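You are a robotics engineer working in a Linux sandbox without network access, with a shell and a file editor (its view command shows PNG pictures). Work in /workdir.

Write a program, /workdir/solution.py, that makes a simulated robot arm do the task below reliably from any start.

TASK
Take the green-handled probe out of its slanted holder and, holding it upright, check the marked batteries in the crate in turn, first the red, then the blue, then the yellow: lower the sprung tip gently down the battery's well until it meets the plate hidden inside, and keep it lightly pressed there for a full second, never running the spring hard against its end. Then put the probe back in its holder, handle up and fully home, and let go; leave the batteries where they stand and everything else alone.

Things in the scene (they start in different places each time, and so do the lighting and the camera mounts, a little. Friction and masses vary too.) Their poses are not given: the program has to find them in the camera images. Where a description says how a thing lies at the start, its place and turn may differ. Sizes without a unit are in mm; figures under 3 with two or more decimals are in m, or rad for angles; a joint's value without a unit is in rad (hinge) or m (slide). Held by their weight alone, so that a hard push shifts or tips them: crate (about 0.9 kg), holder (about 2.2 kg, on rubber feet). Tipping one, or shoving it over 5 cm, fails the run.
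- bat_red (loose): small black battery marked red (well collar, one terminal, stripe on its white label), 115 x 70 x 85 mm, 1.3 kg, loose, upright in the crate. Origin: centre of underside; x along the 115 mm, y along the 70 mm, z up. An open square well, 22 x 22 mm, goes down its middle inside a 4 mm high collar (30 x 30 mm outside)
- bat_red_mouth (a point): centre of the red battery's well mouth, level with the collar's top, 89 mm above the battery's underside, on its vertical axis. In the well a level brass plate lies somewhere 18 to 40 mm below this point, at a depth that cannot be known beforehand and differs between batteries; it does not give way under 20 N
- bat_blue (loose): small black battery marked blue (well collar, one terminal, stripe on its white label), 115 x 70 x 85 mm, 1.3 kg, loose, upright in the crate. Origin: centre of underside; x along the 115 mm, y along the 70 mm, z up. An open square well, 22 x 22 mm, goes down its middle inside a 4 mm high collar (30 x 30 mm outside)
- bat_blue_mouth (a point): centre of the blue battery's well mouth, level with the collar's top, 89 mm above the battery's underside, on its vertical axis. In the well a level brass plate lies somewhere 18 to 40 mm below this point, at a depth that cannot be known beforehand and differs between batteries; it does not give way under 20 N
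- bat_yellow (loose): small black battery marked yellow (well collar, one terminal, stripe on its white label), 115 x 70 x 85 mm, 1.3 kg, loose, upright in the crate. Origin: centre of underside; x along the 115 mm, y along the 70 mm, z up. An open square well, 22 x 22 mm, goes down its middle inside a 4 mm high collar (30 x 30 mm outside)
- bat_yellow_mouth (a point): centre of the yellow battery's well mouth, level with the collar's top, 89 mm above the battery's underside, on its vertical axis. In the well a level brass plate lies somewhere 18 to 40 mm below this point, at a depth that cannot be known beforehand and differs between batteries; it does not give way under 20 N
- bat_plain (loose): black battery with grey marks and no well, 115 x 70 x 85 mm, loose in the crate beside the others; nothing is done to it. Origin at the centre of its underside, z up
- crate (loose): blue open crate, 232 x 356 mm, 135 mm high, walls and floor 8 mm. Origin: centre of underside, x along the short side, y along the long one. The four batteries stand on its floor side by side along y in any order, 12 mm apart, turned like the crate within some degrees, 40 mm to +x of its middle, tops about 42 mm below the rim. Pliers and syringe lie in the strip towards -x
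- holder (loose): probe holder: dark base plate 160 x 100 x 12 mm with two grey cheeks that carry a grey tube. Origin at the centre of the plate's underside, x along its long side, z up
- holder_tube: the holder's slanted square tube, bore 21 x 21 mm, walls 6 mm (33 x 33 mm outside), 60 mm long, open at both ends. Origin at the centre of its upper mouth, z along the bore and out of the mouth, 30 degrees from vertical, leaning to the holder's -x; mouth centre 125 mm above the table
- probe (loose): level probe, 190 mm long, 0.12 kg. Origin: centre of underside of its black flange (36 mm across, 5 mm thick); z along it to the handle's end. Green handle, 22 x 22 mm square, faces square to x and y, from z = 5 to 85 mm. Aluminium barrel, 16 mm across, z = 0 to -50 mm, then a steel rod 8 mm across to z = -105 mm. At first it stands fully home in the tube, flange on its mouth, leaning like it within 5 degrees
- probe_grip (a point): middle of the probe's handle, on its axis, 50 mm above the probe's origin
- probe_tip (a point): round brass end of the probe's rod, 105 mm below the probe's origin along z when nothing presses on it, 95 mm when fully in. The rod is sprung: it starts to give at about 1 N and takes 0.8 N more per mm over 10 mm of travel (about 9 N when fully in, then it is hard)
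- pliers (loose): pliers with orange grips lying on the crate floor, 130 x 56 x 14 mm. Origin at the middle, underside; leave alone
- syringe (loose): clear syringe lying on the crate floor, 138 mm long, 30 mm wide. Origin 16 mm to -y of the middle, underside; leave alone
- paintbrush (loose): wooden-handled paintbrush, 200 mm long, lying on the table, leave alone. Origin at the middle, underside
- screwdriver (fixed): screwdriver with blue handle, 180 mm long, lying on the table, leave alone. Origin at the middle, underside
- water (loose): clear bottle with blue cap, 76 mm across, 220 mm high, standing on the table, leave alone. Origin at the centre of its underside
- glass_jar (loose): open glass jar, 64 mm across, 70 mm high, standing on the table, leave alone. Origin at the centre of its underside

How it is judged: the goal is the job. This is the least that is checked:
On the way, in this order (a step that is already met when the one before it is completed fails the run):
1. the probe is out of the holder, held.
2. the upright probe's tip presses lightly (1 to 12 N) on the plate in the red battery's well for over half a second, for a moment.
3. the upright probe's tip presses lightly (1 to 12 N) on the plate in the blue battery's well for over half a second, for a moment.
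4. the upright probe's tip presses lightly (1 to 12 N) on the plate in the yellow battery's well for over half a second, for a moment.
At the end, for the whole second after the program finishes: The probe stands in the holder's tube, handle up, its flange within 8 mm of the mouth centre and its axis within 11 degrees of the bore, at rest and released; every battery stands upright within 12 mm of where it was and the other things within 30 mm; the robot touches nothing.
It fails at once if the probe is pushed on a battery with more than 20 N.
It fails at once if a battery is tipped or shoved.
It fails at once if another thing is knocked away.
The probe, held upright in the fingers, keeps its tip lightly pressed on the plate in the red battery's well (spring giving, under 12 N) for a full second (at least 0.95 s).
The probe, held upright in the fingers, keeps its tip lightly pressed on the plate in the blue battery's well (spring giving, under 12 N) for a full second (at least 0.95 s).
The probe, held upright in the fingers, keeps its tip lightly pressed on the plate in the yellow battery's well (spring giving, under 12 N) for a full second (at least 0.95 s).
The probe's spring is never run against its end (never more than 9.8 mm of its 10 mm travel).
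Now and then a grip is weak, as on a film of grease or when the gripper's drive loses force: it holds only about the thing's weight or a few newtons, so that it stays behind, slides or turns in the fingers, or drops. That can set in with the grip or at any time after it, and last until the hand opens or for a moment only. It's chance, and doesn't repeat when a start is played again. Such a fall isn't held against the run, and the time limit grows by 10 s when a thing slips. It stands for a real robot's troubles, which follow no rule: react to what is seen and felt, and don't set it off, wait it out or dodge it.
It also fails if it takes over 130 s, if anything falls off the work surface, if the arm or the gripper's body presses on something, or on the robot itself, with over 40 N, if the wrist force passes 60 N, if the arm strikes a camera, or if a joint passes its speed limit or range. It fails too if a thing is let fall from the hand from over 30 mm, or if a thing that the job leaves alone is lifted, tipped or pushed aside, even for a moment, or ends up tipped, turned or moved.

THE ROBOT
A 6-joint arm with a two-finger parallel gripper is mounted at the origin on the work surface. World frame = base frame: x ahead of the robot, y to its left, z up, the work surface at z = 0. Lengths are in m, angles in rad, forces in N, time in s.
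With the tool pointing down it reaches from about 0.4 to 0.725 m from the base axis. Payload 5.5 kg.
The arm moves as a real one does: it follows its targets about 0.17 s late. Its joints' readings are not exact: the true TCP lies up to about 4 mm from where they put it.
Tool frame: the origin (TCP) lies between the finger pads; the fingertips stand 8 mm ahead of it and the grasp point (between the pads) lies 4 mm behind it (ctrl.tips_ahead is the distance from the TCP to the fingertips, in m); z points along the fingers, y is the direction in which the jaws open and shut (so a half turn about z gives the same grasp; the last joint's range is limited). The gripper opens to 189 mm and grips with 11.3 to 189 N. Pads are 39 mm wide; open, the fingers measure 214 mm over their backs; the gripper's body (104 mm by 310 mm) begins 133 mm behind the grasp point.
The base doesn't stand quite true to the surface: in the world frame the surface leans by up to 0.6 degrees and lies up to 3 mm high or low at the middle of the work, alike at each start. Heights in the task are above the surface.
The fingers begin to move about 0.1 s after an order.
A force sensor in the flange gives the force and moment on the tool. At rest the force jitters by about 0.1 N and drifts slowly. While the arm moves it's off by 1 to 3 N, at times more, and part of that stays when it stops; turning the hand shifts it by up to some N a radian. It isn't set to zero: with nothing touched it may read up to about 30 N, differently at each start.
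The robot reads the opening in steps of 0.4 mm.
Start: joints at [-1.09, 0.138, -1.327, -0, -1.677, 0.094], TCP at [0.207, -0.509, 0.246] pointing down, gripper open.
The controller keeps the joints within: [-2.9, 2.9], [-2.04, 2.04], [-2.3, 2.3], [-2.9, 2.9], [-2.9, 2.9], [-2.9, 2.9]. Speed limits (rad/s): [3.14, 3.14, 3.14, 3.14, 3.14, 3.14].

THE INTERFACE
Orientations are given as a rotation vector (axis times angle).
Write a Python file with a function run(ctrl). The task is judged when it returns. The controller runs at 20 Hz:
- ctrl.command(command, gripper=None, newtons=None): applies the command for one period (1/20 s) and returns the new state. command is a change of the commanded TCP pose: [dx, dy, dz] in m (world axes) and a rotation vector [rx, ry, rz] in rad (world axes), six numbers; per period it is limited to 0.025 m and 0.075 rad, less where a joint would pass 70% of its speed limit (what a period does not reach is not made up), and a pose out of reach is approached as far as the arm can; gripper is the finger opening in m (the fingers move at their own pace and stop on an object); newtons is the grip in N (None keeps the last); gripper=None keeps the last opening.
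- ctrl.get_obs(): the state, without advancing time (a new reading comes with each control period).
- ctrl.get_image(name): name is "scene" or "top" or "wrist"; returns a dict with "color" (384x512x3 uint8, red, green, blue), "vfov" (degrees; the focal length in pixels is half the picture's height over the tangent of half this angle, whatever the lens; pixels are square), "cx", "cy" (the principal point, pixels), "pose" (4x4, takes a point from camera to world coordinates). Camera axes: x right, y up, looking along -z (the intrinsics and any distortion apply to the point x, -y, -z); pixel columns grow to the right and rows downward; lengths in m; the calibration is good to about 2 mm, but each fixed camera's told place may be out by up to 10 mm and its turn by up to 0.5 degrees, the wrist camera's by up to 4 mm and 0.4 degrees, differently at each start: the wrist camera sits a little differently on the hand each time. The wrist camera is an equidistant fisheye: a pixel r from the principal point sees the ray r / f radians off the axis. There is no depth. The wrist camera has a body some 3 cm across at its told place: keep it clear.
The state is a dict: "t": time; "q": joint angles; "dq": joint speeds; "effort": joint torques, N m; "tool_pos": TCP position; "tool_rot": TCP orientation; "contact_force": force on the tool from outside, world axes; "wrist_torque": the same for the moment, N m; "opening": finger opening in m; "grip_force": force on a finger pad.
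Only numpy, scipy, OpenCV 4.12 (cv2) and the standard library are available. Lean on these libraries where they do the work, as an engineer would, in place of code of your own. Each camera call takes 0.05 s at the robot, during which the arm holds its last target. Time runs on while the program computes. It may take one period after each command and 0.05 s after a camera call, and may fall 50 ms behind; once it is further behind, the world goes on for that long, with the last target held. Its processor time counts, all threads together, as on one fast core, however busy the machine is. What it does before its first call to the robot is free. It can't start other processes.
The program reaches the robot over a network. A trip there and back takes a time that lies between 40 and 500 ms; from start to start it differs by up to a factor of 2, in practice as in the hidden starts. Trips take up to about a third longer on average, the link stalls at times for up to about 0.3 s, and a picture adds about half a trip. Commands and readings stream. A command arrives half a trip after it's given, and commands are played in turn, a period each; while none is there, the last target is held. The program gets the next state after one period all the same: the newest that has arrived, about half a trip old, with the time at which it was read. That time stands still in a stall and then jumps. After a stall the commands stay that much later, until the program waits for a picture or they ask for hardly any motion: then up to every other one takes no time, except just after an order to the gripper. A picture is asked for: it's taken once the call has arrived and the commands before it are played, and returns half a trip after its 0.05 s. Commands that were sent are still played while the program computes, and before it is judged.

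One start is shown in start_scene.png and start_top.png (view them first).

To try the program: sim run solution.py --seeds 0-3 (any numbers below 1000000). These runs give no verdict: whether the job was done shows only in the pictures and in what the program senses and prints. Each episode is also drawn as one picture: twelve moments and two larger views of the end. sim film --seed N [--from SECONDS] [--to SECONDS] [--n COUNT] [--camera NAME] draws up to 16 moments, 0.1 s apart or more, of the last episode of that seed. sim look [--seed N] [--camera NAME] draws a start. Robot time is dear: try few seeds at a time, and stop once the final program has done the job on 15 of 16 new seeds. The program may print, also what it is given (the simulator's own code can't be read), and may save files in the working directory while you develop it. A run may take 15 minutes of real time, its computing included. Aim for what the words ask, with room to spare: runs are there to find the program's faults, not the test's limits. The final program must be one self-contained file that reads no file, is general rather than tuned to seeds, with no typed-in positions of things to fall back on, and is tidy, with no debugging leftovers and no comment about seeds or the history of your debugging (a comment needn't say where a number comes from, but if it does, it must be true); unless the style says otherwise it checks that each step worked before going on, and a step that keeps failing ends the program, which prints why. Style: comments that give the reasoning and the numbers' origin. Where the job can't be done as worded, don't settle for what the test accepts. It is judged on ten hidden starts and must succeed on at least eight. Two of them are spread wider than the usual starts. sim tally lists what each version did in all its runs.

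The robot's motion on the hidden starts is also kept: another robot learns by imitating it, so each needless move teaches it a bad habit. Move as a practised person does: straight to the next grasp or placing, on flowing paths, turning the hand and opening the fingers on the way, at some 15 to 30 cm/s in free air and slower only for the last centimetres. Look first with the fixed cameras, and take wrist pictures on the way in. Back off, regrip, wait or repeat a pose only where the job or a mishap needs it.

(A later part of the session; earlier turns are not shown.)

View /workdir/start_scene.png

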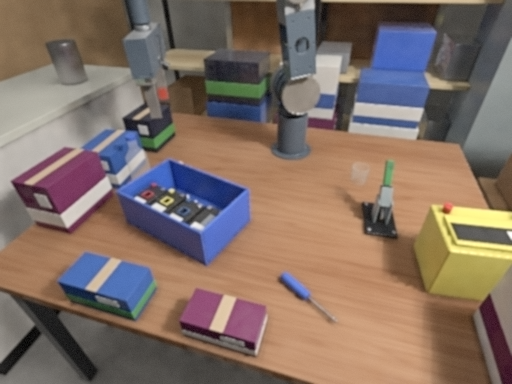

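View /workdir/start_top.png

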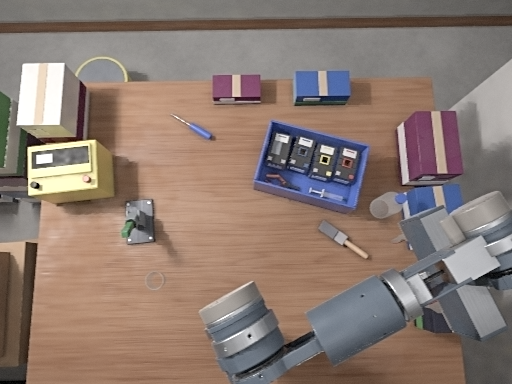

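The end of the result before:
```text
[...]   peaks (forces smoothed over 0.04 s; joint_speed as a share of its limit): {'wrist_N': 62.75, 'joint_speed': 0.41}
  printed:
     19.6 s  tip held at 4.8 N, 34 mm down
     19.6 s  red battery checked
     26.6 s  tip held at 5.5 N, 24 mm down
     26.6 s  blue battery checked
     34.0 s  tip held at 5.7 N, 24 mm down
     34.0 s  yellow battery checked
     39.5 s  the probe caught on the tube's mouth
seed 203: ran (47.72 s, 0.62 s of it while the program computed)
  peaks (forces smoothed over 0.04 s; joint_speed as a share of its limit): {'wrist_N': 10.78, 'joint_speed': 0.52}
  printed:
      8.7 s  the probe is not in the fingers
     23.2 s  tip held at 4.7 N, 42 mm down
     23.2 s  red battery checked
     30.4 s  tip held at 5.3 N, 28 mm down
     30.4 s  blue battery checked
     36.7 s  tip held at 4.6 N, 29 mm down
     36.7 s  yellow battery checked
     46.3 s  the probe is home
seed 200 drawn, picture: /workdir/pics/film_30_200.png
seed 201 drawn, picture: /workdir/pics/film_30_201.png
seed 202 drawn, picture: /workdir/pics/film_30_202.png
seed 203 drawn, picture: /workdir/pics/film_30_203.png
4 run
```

```bash
cd /workdir && cat dev.py; cat ins.py; sim film --seed 202 --from 37 --to 39.7 --n 12 --camera wrist; sim film --seed 202 --from 37 --to 39.7 --n 12 --camera scene; ls -t pics | head
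```

View /workdir/pics/film_30_202.png

```text
import pickle,os,traceback,sys,time
sys.path.insert(0,'/workdir')
import solution
class Rec:
    def __init__(s,c):s.c=c;s.L=[];s.I=[];s.tips_ahead=c.tips_ahead
    def get_obs(s):return s.c.get_obs()
    def command(s,cmd,**k):
        o=s.c.command(cmd,**k);s.L.append(dict(o,cmd=cmd,k=k));return o
    def get_image(s,n):
        im=s.c.get_image(n);s.I.append(dict(im,name=n,obs=s.c.get_obs()));return im
def run(ctrl,R=Rec):
    r=R(ctrl)
    try:solution.run(r)
    except Exception:print(traceback.format_exc())
    fn='d/r_%d.pkl'%(time.time()*1e3%1e8+os.getpid());print('log',fn);pickle.dump((r.L,r.I),open(fn,'wb'))
def faulty(pic,after,periods,opening=.032):
    class F(Rec):
        n=0;done=False
        def get_image(s,n):s.n=0;return Rec.get_image(s,n)
        def command(s,cmd,**k):
            if len(s.I)==pic+1 and not s.done:
                if s.n==after:k=dict(gripper=opening);print('FAULT at',s.c.get_obs()['t'])
                if s.n==after+periods:k=dict(gripper=0.);s.done=True
                s.n+=1
            return Rec.command(s,cmd,**k)
    return lambda c:run(c,F)
def on_lift(pic,skip,periods,opening=.026,wait=4,push=0):
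    """fingers part while the hand rises after picture `pic`"""
    class F(Rec):
        n=None;done=False;up=0
        def command(s,cmd,**k):
            if len(s.I)==pic+1 and not s.done:
                s.up+=max(cmd[2],0)
                if s.n is None and s.up>skip:s.n=0;k=dict(gripper=opening);print('FAULT at',s.c.get_obs()['t'])
                if s.n==periods:k=dict(gripper=0.);s.done=True
                if s.n is not None:s.n+=1
            return Rec.command(s,cmd,**k)
        def get_image(s,n):
            if s.n is not None and not s.done:
                for i in range(wait):Rec.command(s,[0,0,(.003 if i<10 else -.003 if i>=wait-10 else 0)*push,0,0,0])
                Rec.command(s,[0]*6,gripper=0.);s.done=True
                for i in range(6):Rec.command(s,[0]*6)
            return Rec.get_image(s,n)
    return lambda c:run(c,F)
def topple(pic):
    """let go in the well, nudge the handle over with a finger, rise and close on nothing"""
    class F(Rec):
        done=False
        def command(s,cmd,**k):
            if len(s.I)==pic+1 and not s.done and cmd[2]>2e-4:
                s.done=True;print('FAULT');c=lambda d,n,**k:[Rec.command(s,list(d)+[0,0,0],**k) for i in range(n)]
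                c([0,0,.0005],8);c([0,0,0],4,gripper=.04);c([.001,.0015,0],10);c([0,0,.005],16);c([0,0,0],30);c([0,0,0],14,gripper=0.)
                s.back=[-.01,-.015,-.084]
                r=Rec.command(s,cmd,**k);s.job_fix();return r
            return Rec.command(s,cmd,**k)
        def job_fix(s):
            import gc
            for o in gc.get_objects():
                if isinstance(o,solution.Arm):
                    f=sys._getframe(2);f.f_locals['target'][:3,3]-=s.back
    return lambda c:run(c,F)
from an import *
P=[]
for fn in sys.argv[1:]:
    L,W=load(fn);i0=[i for i,l in enumerate(L) if l['k'].get('newtons')==12][0]
    T=pose(W[0].obs['tool_pos']);T[:3,:3]=Rotation.from_rotvec(W[0].obs['tool_rot']).as_matrix();C=[]
    for l in L:
        T=T.copy();T[:3,3]+=l['cmd'][:3];T[:3,:3]=Rotation.from_rotvec(l['cmd'][3:]).as_matrix()@T[:3,:3];C.append(T)
    ax=unit(C[i0+25][:3,3]-C[i0+5][:3,3]);F=C[i0+5].copy();F[:3,2]=ax;F[:3,0]=np.cross(F[:3,1],ax);F[:3,3]=apply(C[i0+5],[0,0,.083]);r=[]
    for l in L[i0:i0+75]:
        M=pose(l['tool_pos']);M[:3,:3]=Rotation.from_rotvec(l['tool_rot']).as_matrix();r.append(np.r_[l['t'],apply(inv(F)@M,[0,0,.083])*1e3,(l['contact_force']-L[i0]['contact_force'])@F[:3,:3],l['dq'][3]])
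    r=np.array(r);d=(C[i0+5][:3,3]-C[i0][:3,3])@ax*1e3
    P.append((fn+' x y (mm), Fz/4, dq4*30 vs travel (entry at 75)',r[:,3]+d,np.c_[r[:,1:3],np.clip(r[:,6]/4,-3,3),r[:,7]*30]))
plot(P,H=190)
picture: /workdir/pics/part_1_202.png
picture: /workdir/pics/part_2_202.png
part_2_202.png
part_1_202.png
film_30_203.png
film_30_202.png
film_30_201.png
film_30_200.png
film_26_36.png
film_25_105.png
film_24_101.png
film_23_105.png
```

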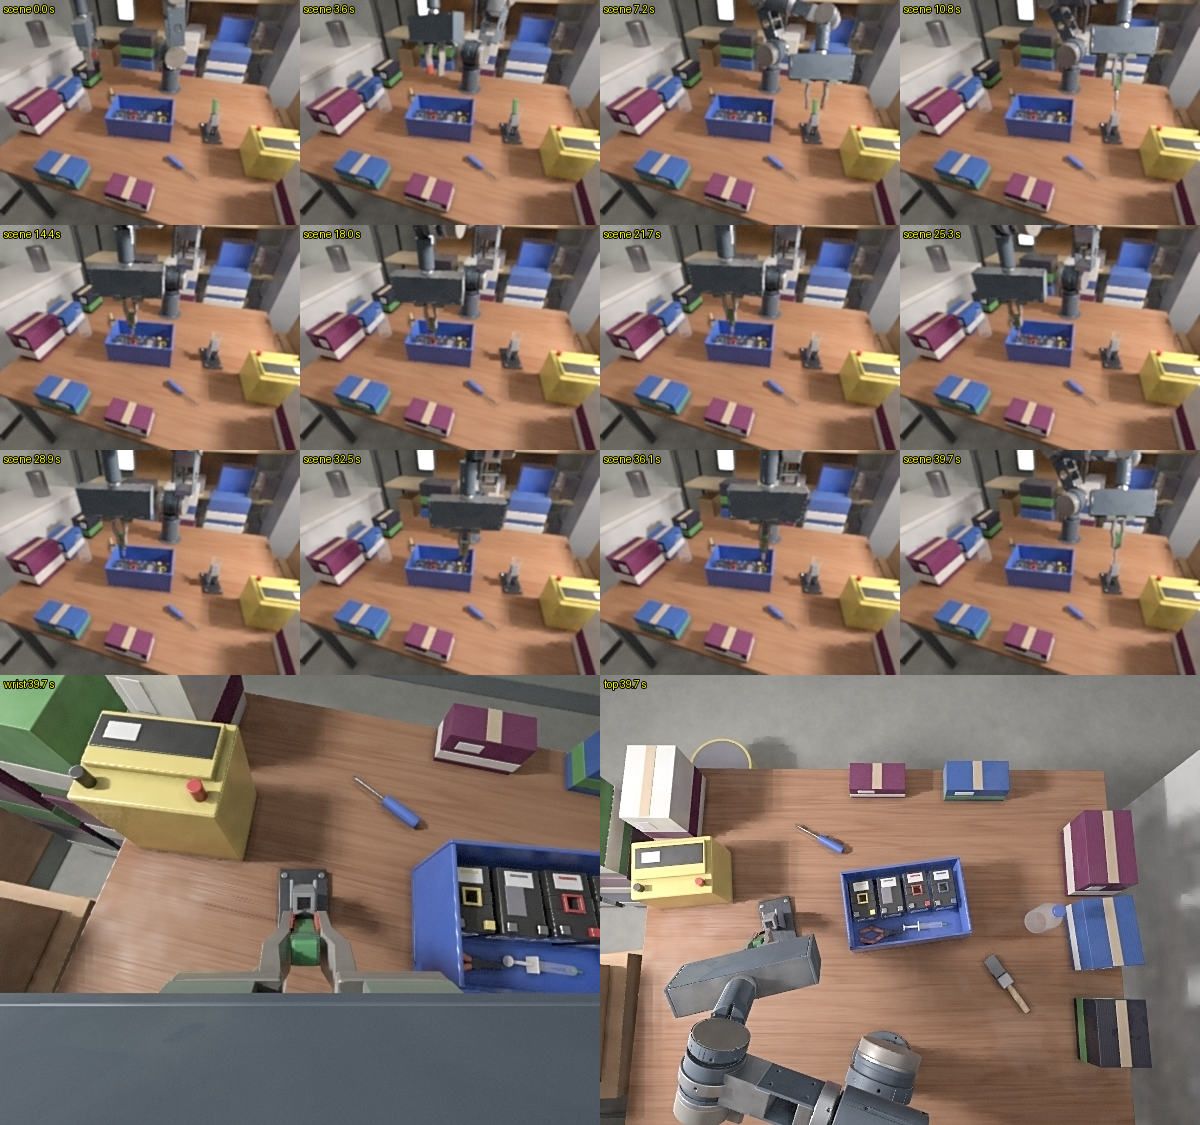

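View /workdir/pics/part_1_202.png

View /workdir/pics/part_2_202.png

```bash
cd /workdir && cat an.py hands.py; diff solution.py solution_dbg.py | grep -A2 DBG; sim --help
```

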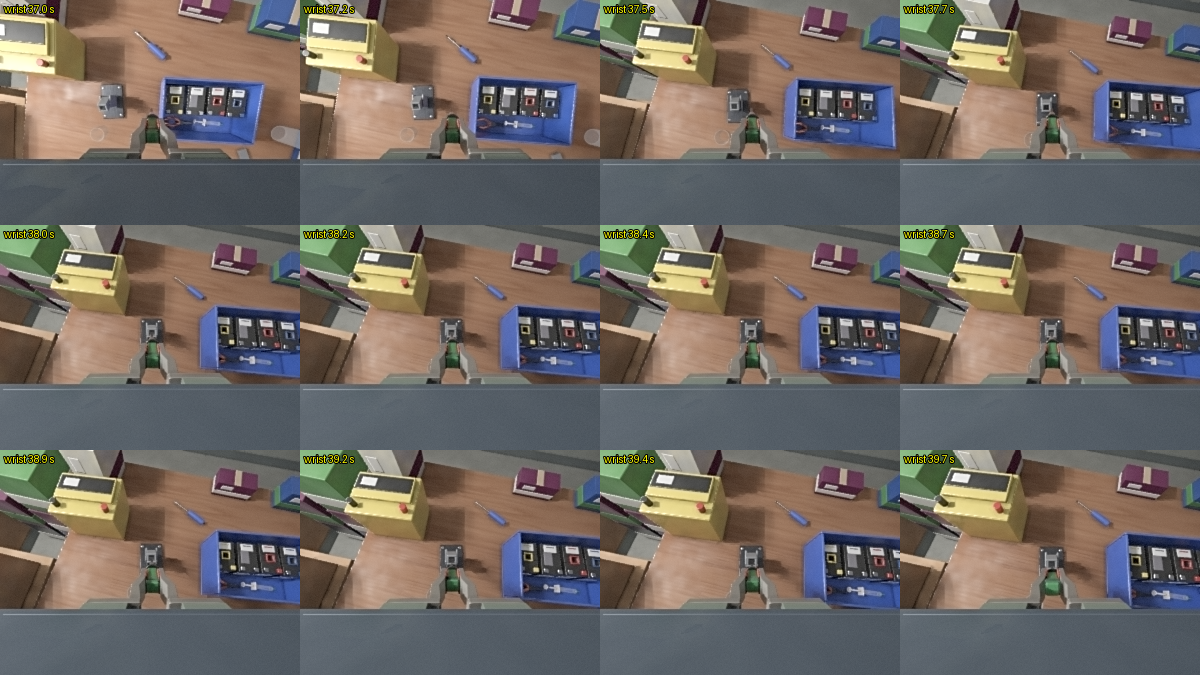

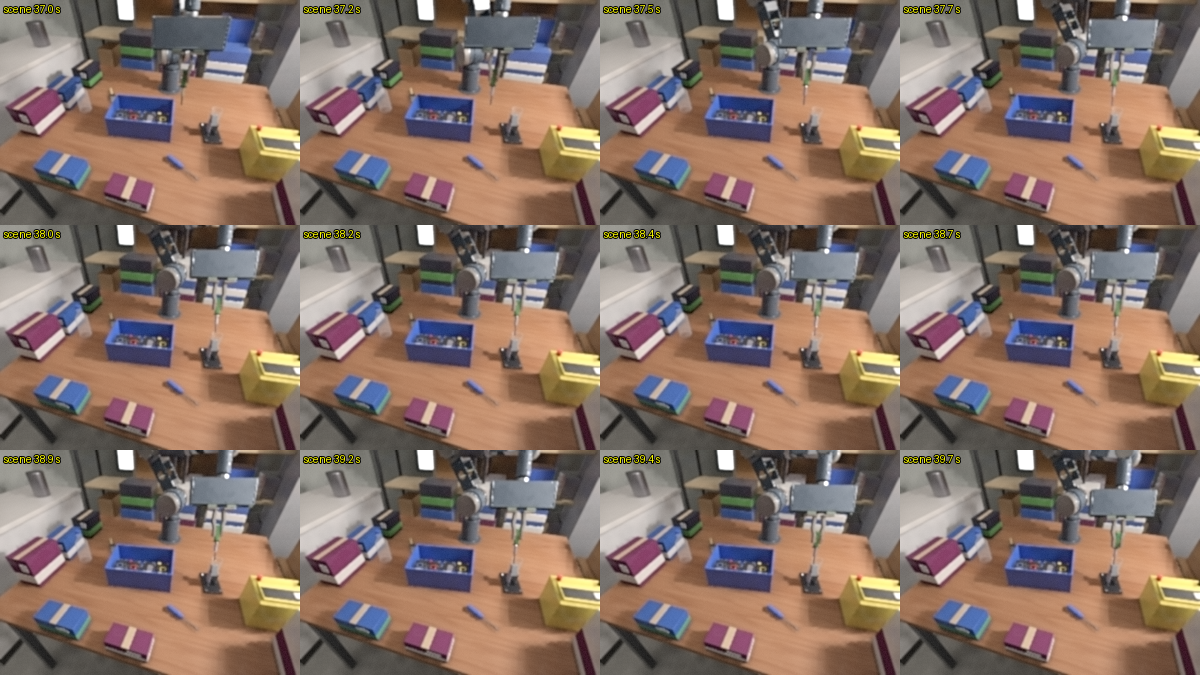

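```text
from solution import *
import pickle,sys
from plot import plot
np.set_printoptions(precision=4,suppress=True,linewidth=200)
def load(fn):
    L,I=pickle.load(open(fn,'rb'))
    o=I[0]['obs'];T=pose(o['tool_pos']);T[:3,:3]=Rotation.from_rotvec(o['tool_rot']).as_matrix();cam=inv(T)@I[0]['pose']
    def V(im):v=View(im,im['name']=='wrist');v.tool=v.pose@inv(cam);v.obs=im['obs'];return v
    return L,[V(i) for i in I]
def crop(v,polys,c,k=6,h=50,w=35):
    u,y=np.round(c).astype(int);a=cv2.resize(cv2.getRectSubPix(v.rgb,(2*w+1,2*h+1),(float(u),float(y)))[...,::-1].astype('u1'),None,fx=k,fy=k,interpolation=cv2.INTER_CUBIC)
    for P in polys:cv2.polylines(a,[((v.project(P)-[u-w,y-h]+.5)*k).astype('i4')],True,(0,0,255),1)
    return a
sq=np.array([[1,1,0],[1,-1,0],[-1,-1,0],[-1,1,0]]);ci=np.array([[np.cos(a),np.sin(a),0] for a in np.linspace(0,6.28,24)])
def probe_polys(p):return [apply(p,x) for x in [sq*.011+[0,0,.005],sq*.011+[0,0,.085],ci*.018,ci*.008-[0,0,.05],ci*.004-[0,0,.101]]]
def forces(L,fn='v.png',a=0,b=999):
    L=[l for l in L if a<l['t']<b];g=lambda k:np.array([l[k] for l in L]);t=g('t')
    plot([('F',t,g('contact_force')-L[0]['contact_force']),('pos',t,g('tool_pos')),('speed',t,np.linalg.norm(g('cmd')[:,:3],axis=1)*20),('open',t,np.c_[np.minimum(g('opening'),.08)*1e3,g('grip_force')])],fn,H=240)
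from an import *
rows=[]
for fn in sys.argv[1:]:
    L,W=load(fn);r=[]
    for v in W:
        if v.fisheye and v.obs['opening']<.035:
            a=crop(v,[],(268,238),k=3,h=62,w=30);t=cv2.resize(np.clip(tint(v.rgb,'green')[176:301,255:282]*600+60,0,255).astype('u1'),None,fx=2,fy=3);r.append(np.hstack([a,np.dstack([t]*3)]))
    r=(r+[r[0]*0]*8)[:(len(r)+7)//8*8];rows+=[np.hstack(r[i:i+8]) for i in range(0,len(r),8)]
cv2.imwrite('v.png',np.vstack(rows))
>     print("DBG", [round(f[1], 2) for f in fits])
533,534c531,532
<     near, far = np.clip([low[1], high[1]], -0.045, 0.07)        # beyond these it is out of the pads
--
>         self.say(f"DBG span {((span - self.span) * view.focal).round(1)} hold {(before*[1e3,1e3,57.3]).round(1)} -> {(self.hold*[1e3,1e3,57.3]).round(1)} grip {self.arm.obs['grip_force']:.0f}")
874a874,875
>             d = inv(tube) @ probe
>             self.say(f"DBG cam {error*1e3:.1f} holder {holder[:3,3].round(4)} {np.degrees(yaw_of(holder)):.1f} seen {plate_seen:.2f} {handle_seen:.2f} probe {(d[:3,3]*1e3).round(1)} {np.degrees(Rotation.from_matrix(d[:3,:3]).as_rotvec()).round(1)}")
921a923
>         self.say("DBG wells " + " ".join(f"{self.mouths[c].round(4)} {found[c][1]:.2f}" for c in COLOURS))
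941c943
<         are, the spring is not asked for more than about PRESS / SPRING_RATE = 6 mm."""
--
>             self.say(f"DBG holder moved {((inv(self.holder) @ holder)[:3,3]*1e3).round(1)} {np.degrees(yaw_of(holder)-yaw_of(self.holder)):.1f} {seen:.2f}")
1146a1150
>         self.say(f"DBG located {probe[:3,3].round(4)} axis {probe[:3,2].round(3)} x {probe[:3,0].round(2)} share {share:.2f}")
1171a1176
>                 self.say(f"DBG pick spin {spin} swing {np.degrees(swing):.0f} shallow {shallow} place {place} room {self.room(apply(tool, hand)):.4f}")
usage: sim [-h] {run,look,film,tally} ...

positional arguments:
  {run,look,film,tally}

options:
  -h, --help            show this help message and exit
```

```bash
cd /workdir && sim film --seed 202 --from 38.2 --to 39.7 --n 4 --camera wrist;  sim film --seed 200 --from 43 --to 47 --n 4 --camera wrist; sim film --help; python3 -c "
import cv2
for f in ['pics/part_3_202.png']:
    print(cv2.imread(f).shape)"; ls -t pics|head -3
```

```text
picture: /workdir/pics/part_3_202.png
picture: /workdir/pics/part_4_200.png
usage: sim film [-h] [--seed SEED] [--from START] [--to STOP] [--n N]
                [--camera CAMERA]

options:
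  -h, --help       show this help message and exit
  --seed SEED
  --from START
  --to STOP
  --n N
  --camera CAMERA
(900, 1200, 3)
part_4_200.png
part_3_202.png
part_2_202.png
```

```bash
cd /workdir && python3 -c "
import cv2,numpy as np
R=[]
for f in ['pics/part_3_202.png','pics/part_4_200.png']:
    a=cv2.imread(f);r=[]
    for y in (0,450):
        for x in (0,600):
            r.append(cv2.resize(a[y+180:y+320,x+262:x+348],None,fx=4,fy=4,interpolation=cv2.INTER_CUBIC))
    R.append(np.hstack(r))
cv2.imwrite('v.png',np.vstack(R))"
```

View /workdir/v.png

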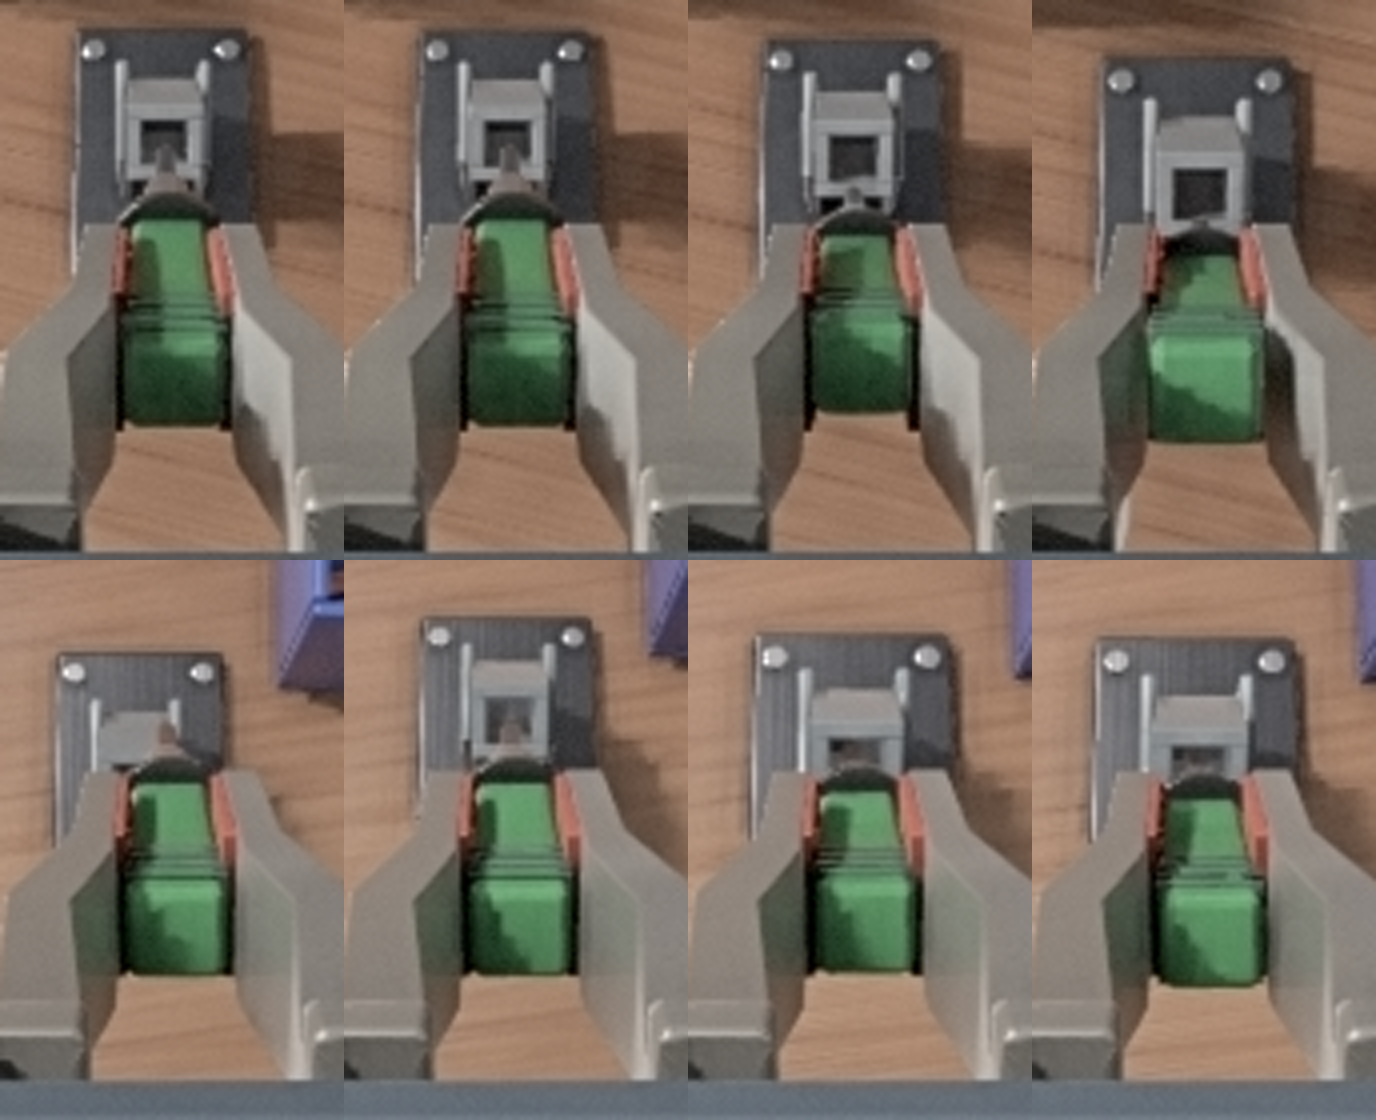

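```bash
cd /workdir && cat > strip.py <<'E'
import cv2,numpy as np,subprocess,sys
R=[]
seed=sys.argv[1]
for a,b in zip(sys.argv[2::2],sys.argv[3::2]):
    o=subprocess.run(f'sim film --seed {seed} --from {a} --to {b} --n 4 --camera wrist',shell=True,capture_output=True,text=True).stdout.split()[-1]
    im=cv2.imread(o);r=[]
    for y in (0,450):
        for x in (0,600):
            r.append(cv2.resize(im[y+190:y+300,x+268:x+340],None,fx=5,fy=5,interpolation=cv2.INTER_CUBIC))
    R.append(np.hstack(r))
cv2.imwrite('v.png',np.vstack(R))
E
python3 strip.py 200 44.0 44.9 45.0 45.6; python3 - <<'E'
import sys;sys.path.insert(0,'/workdir')
from an import *
import glob,os
for fn in sorted(glob.glob('/workdir/d/r_*.pkl'),key=os.path.getmtime)[-12:]:
    L,I=pickle.load(open(fn,'rb'))
    for i,l in enumerate(L):
        if l['k'].get('newtons')==12:
            print(fn[-12:],round(l['t'],1),[round(x['grip_force']) for x in L[i:i+22]]);break
E
```

View /workdir/v.png

```text
15336519.pkl 57.5 [40, 40, 40, 40, 40, 40, 40, 40, 40, 12, 12, 12, 12, 12, 12, 12, 12, 12, 12, 12, 12, 12]
15605727.pkl 24.5 [40, 40, 40, 40, 40, 40, 40, 40, 40, 11, 12, 12, 12, 12, 12, 12, 12, 12, 12, 12, 12, 12]
15699015.pkl 36.0 [40, 40, 40, 40, 11, 12, 12, 12, 12, 12, 12, 12, 12, 12, 12, 12, 12, 12, 12, 12, 12, 12]
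15700951.pkl 40.6 [40, 40, 40, 40, 40, 40, 40, 11, 12, 12, 12, 12, 12, 12, 12, 12, 12, 12, 12, 12, 12, 12]
15704037.pkl 43.5 [40, 40, 40, 40, 40, 40, 40, 12, 12, 12, 12, 12, 12, 12, 12, 12, 12, 12, 12, 12, 12, 12]
15713328.pkl 38.0 [40, 40, 40, 40, 40, 11, 12, 12, 11, 12, 12, 12, 12, 12, 12, 12, 12, 12, 12, 12, 12, 12]
15757038.pkl 41.5 [100, 100, 100, 100, 12, 12, 12, 12, 12, 12, 12, 12, 12, 12, 12, 12, 12, 12, 12, 12, 12, 12]
15769623.pkl 39.9 [40, 40, 40, 40, 12, 12, 12, 12, 14, 10, 12, 12, 12, 12, 12, 12, 12, 12, 12, 12, 12, 12]
15951469.pkl 44.0 [40, 40, 40, 40, 40, 12, 12, 12, 12, 12, 12, 12, 12, 12, 12, 12, 12, 12, 12, 12, 12, 12]
16042538.pkl 69.3 [40, 40, 40, 40, 11, 12, 12, 12, 12, 12, 12, 12, 12, 12, 12, 12, 12, 12, 12, 12, 12, 12]
16105046.pkl 56.5 [40, 40, 40, 40, 40, 40, 40, 12, 12, 12, 12, 12, 12, 12, 12, 12, 12, 12, 12, 12, 12, 12]
```

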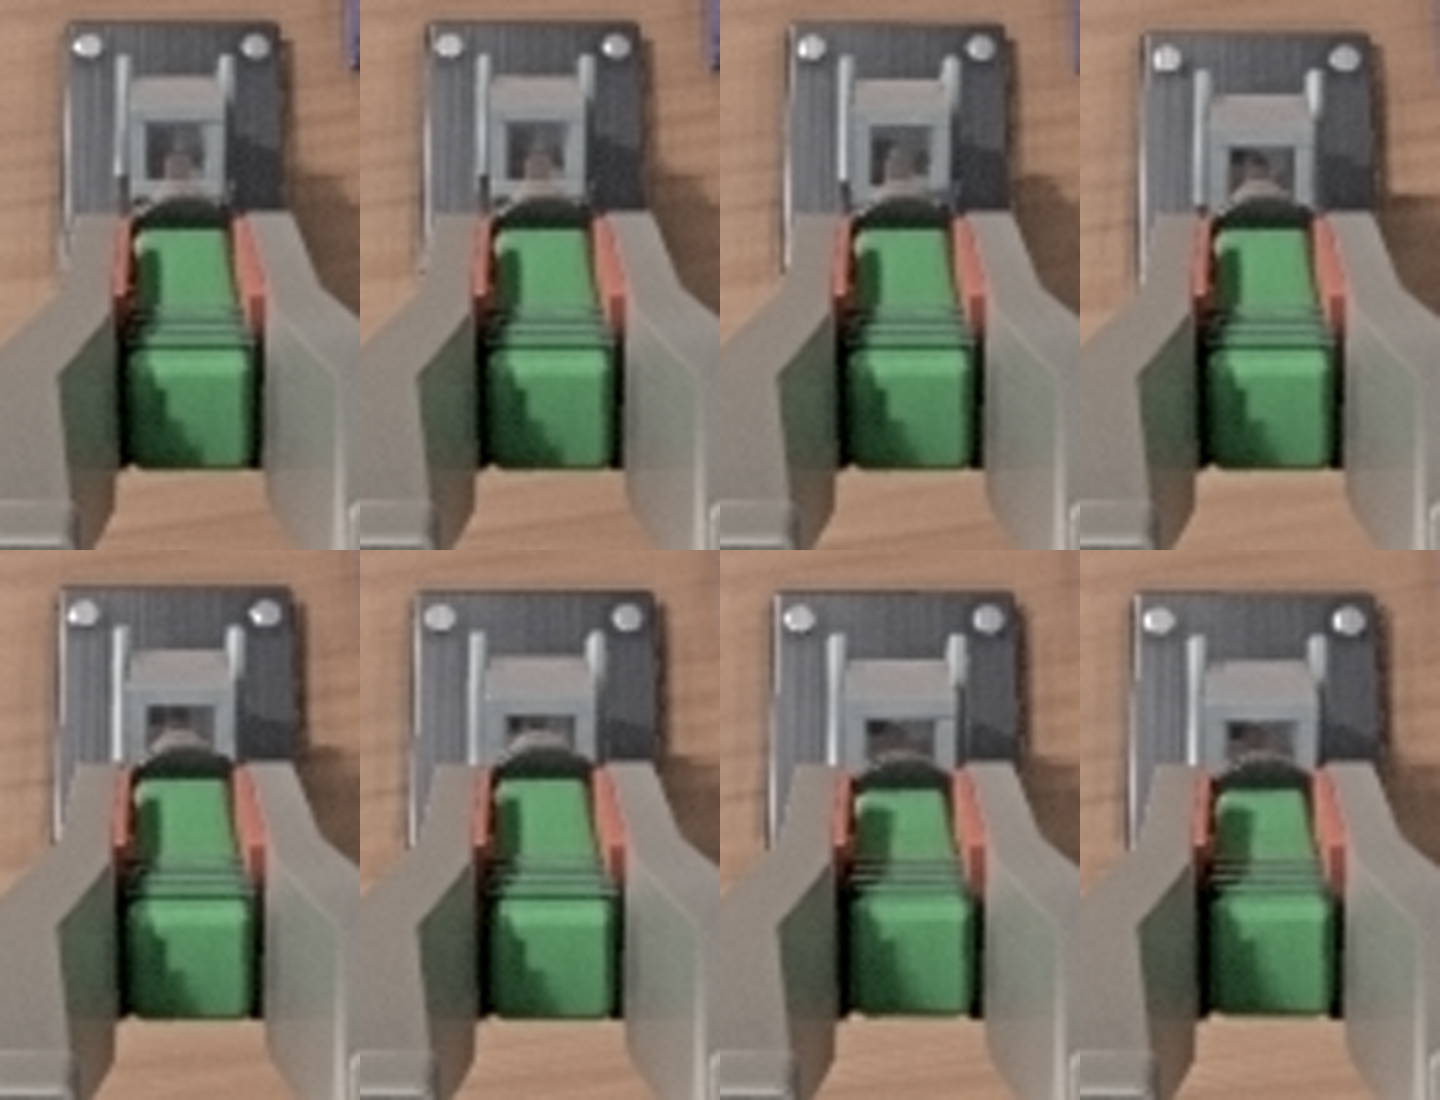

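```bash
cd /workdir && sim run dev.py --seeds 200 2>&1 | tee o200; sim run dev.py --seeds 202 2>&1 | tee o202; python3 ins.py $(grep -ho 'd/r_.*pkl' o200 o202) $(ls -t d/r_*.pkl | sed -n 3,5p)
```

View /workdir/v.png

```text
seed 200: ran (50.5 s, 0.29 s of it while the program computed)
  peaks (forces smoothed over 0.04 s; joint_speed as a share of its limit): {'wrist_N': 7.7, 'joint_speed': 0.46}
  printed:
     20.4 s  tip held at 5.0 N, 43 mm down
     20.4 s  red battery checked
     29.8 s  tip held at 5.1 N, 42 mm down
     29.8 s  blue battery checked
     38.1 s  tip held at 5.7 N, 31 mm down
     38.1 s  yellow battery checked
     49.0 s  the probe is home
    log d/r_16455437.pkl
seed 200 drawn, picture: /workdir/pics/film_31_200.png
1 run
seed 202: ran (46.43 s, 0.63 s of it while the program computed)
  peaks (forces smoothed over 0.04 s; joint_speed as a share of its limit): {'wrist_N': 8.54, 'joint_speed': 0.42}
  printed:
     20.0 s  tip held at 4.9 N, 34 mm down
     20.0 s  red battery checked
     27.0 s  tip held at 5.3 N, 23 mm down
     27.0 s  blue battery checked
     34.3 s  tip held at 4.6 N, 24 mm down
     34.3 s  yellow battery checked
     44.9 s  the probe is home
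    log d/r_16516913.pkl
seed 202 drawn, picture: /workdir/pics/film_32_202.png
1 run
```

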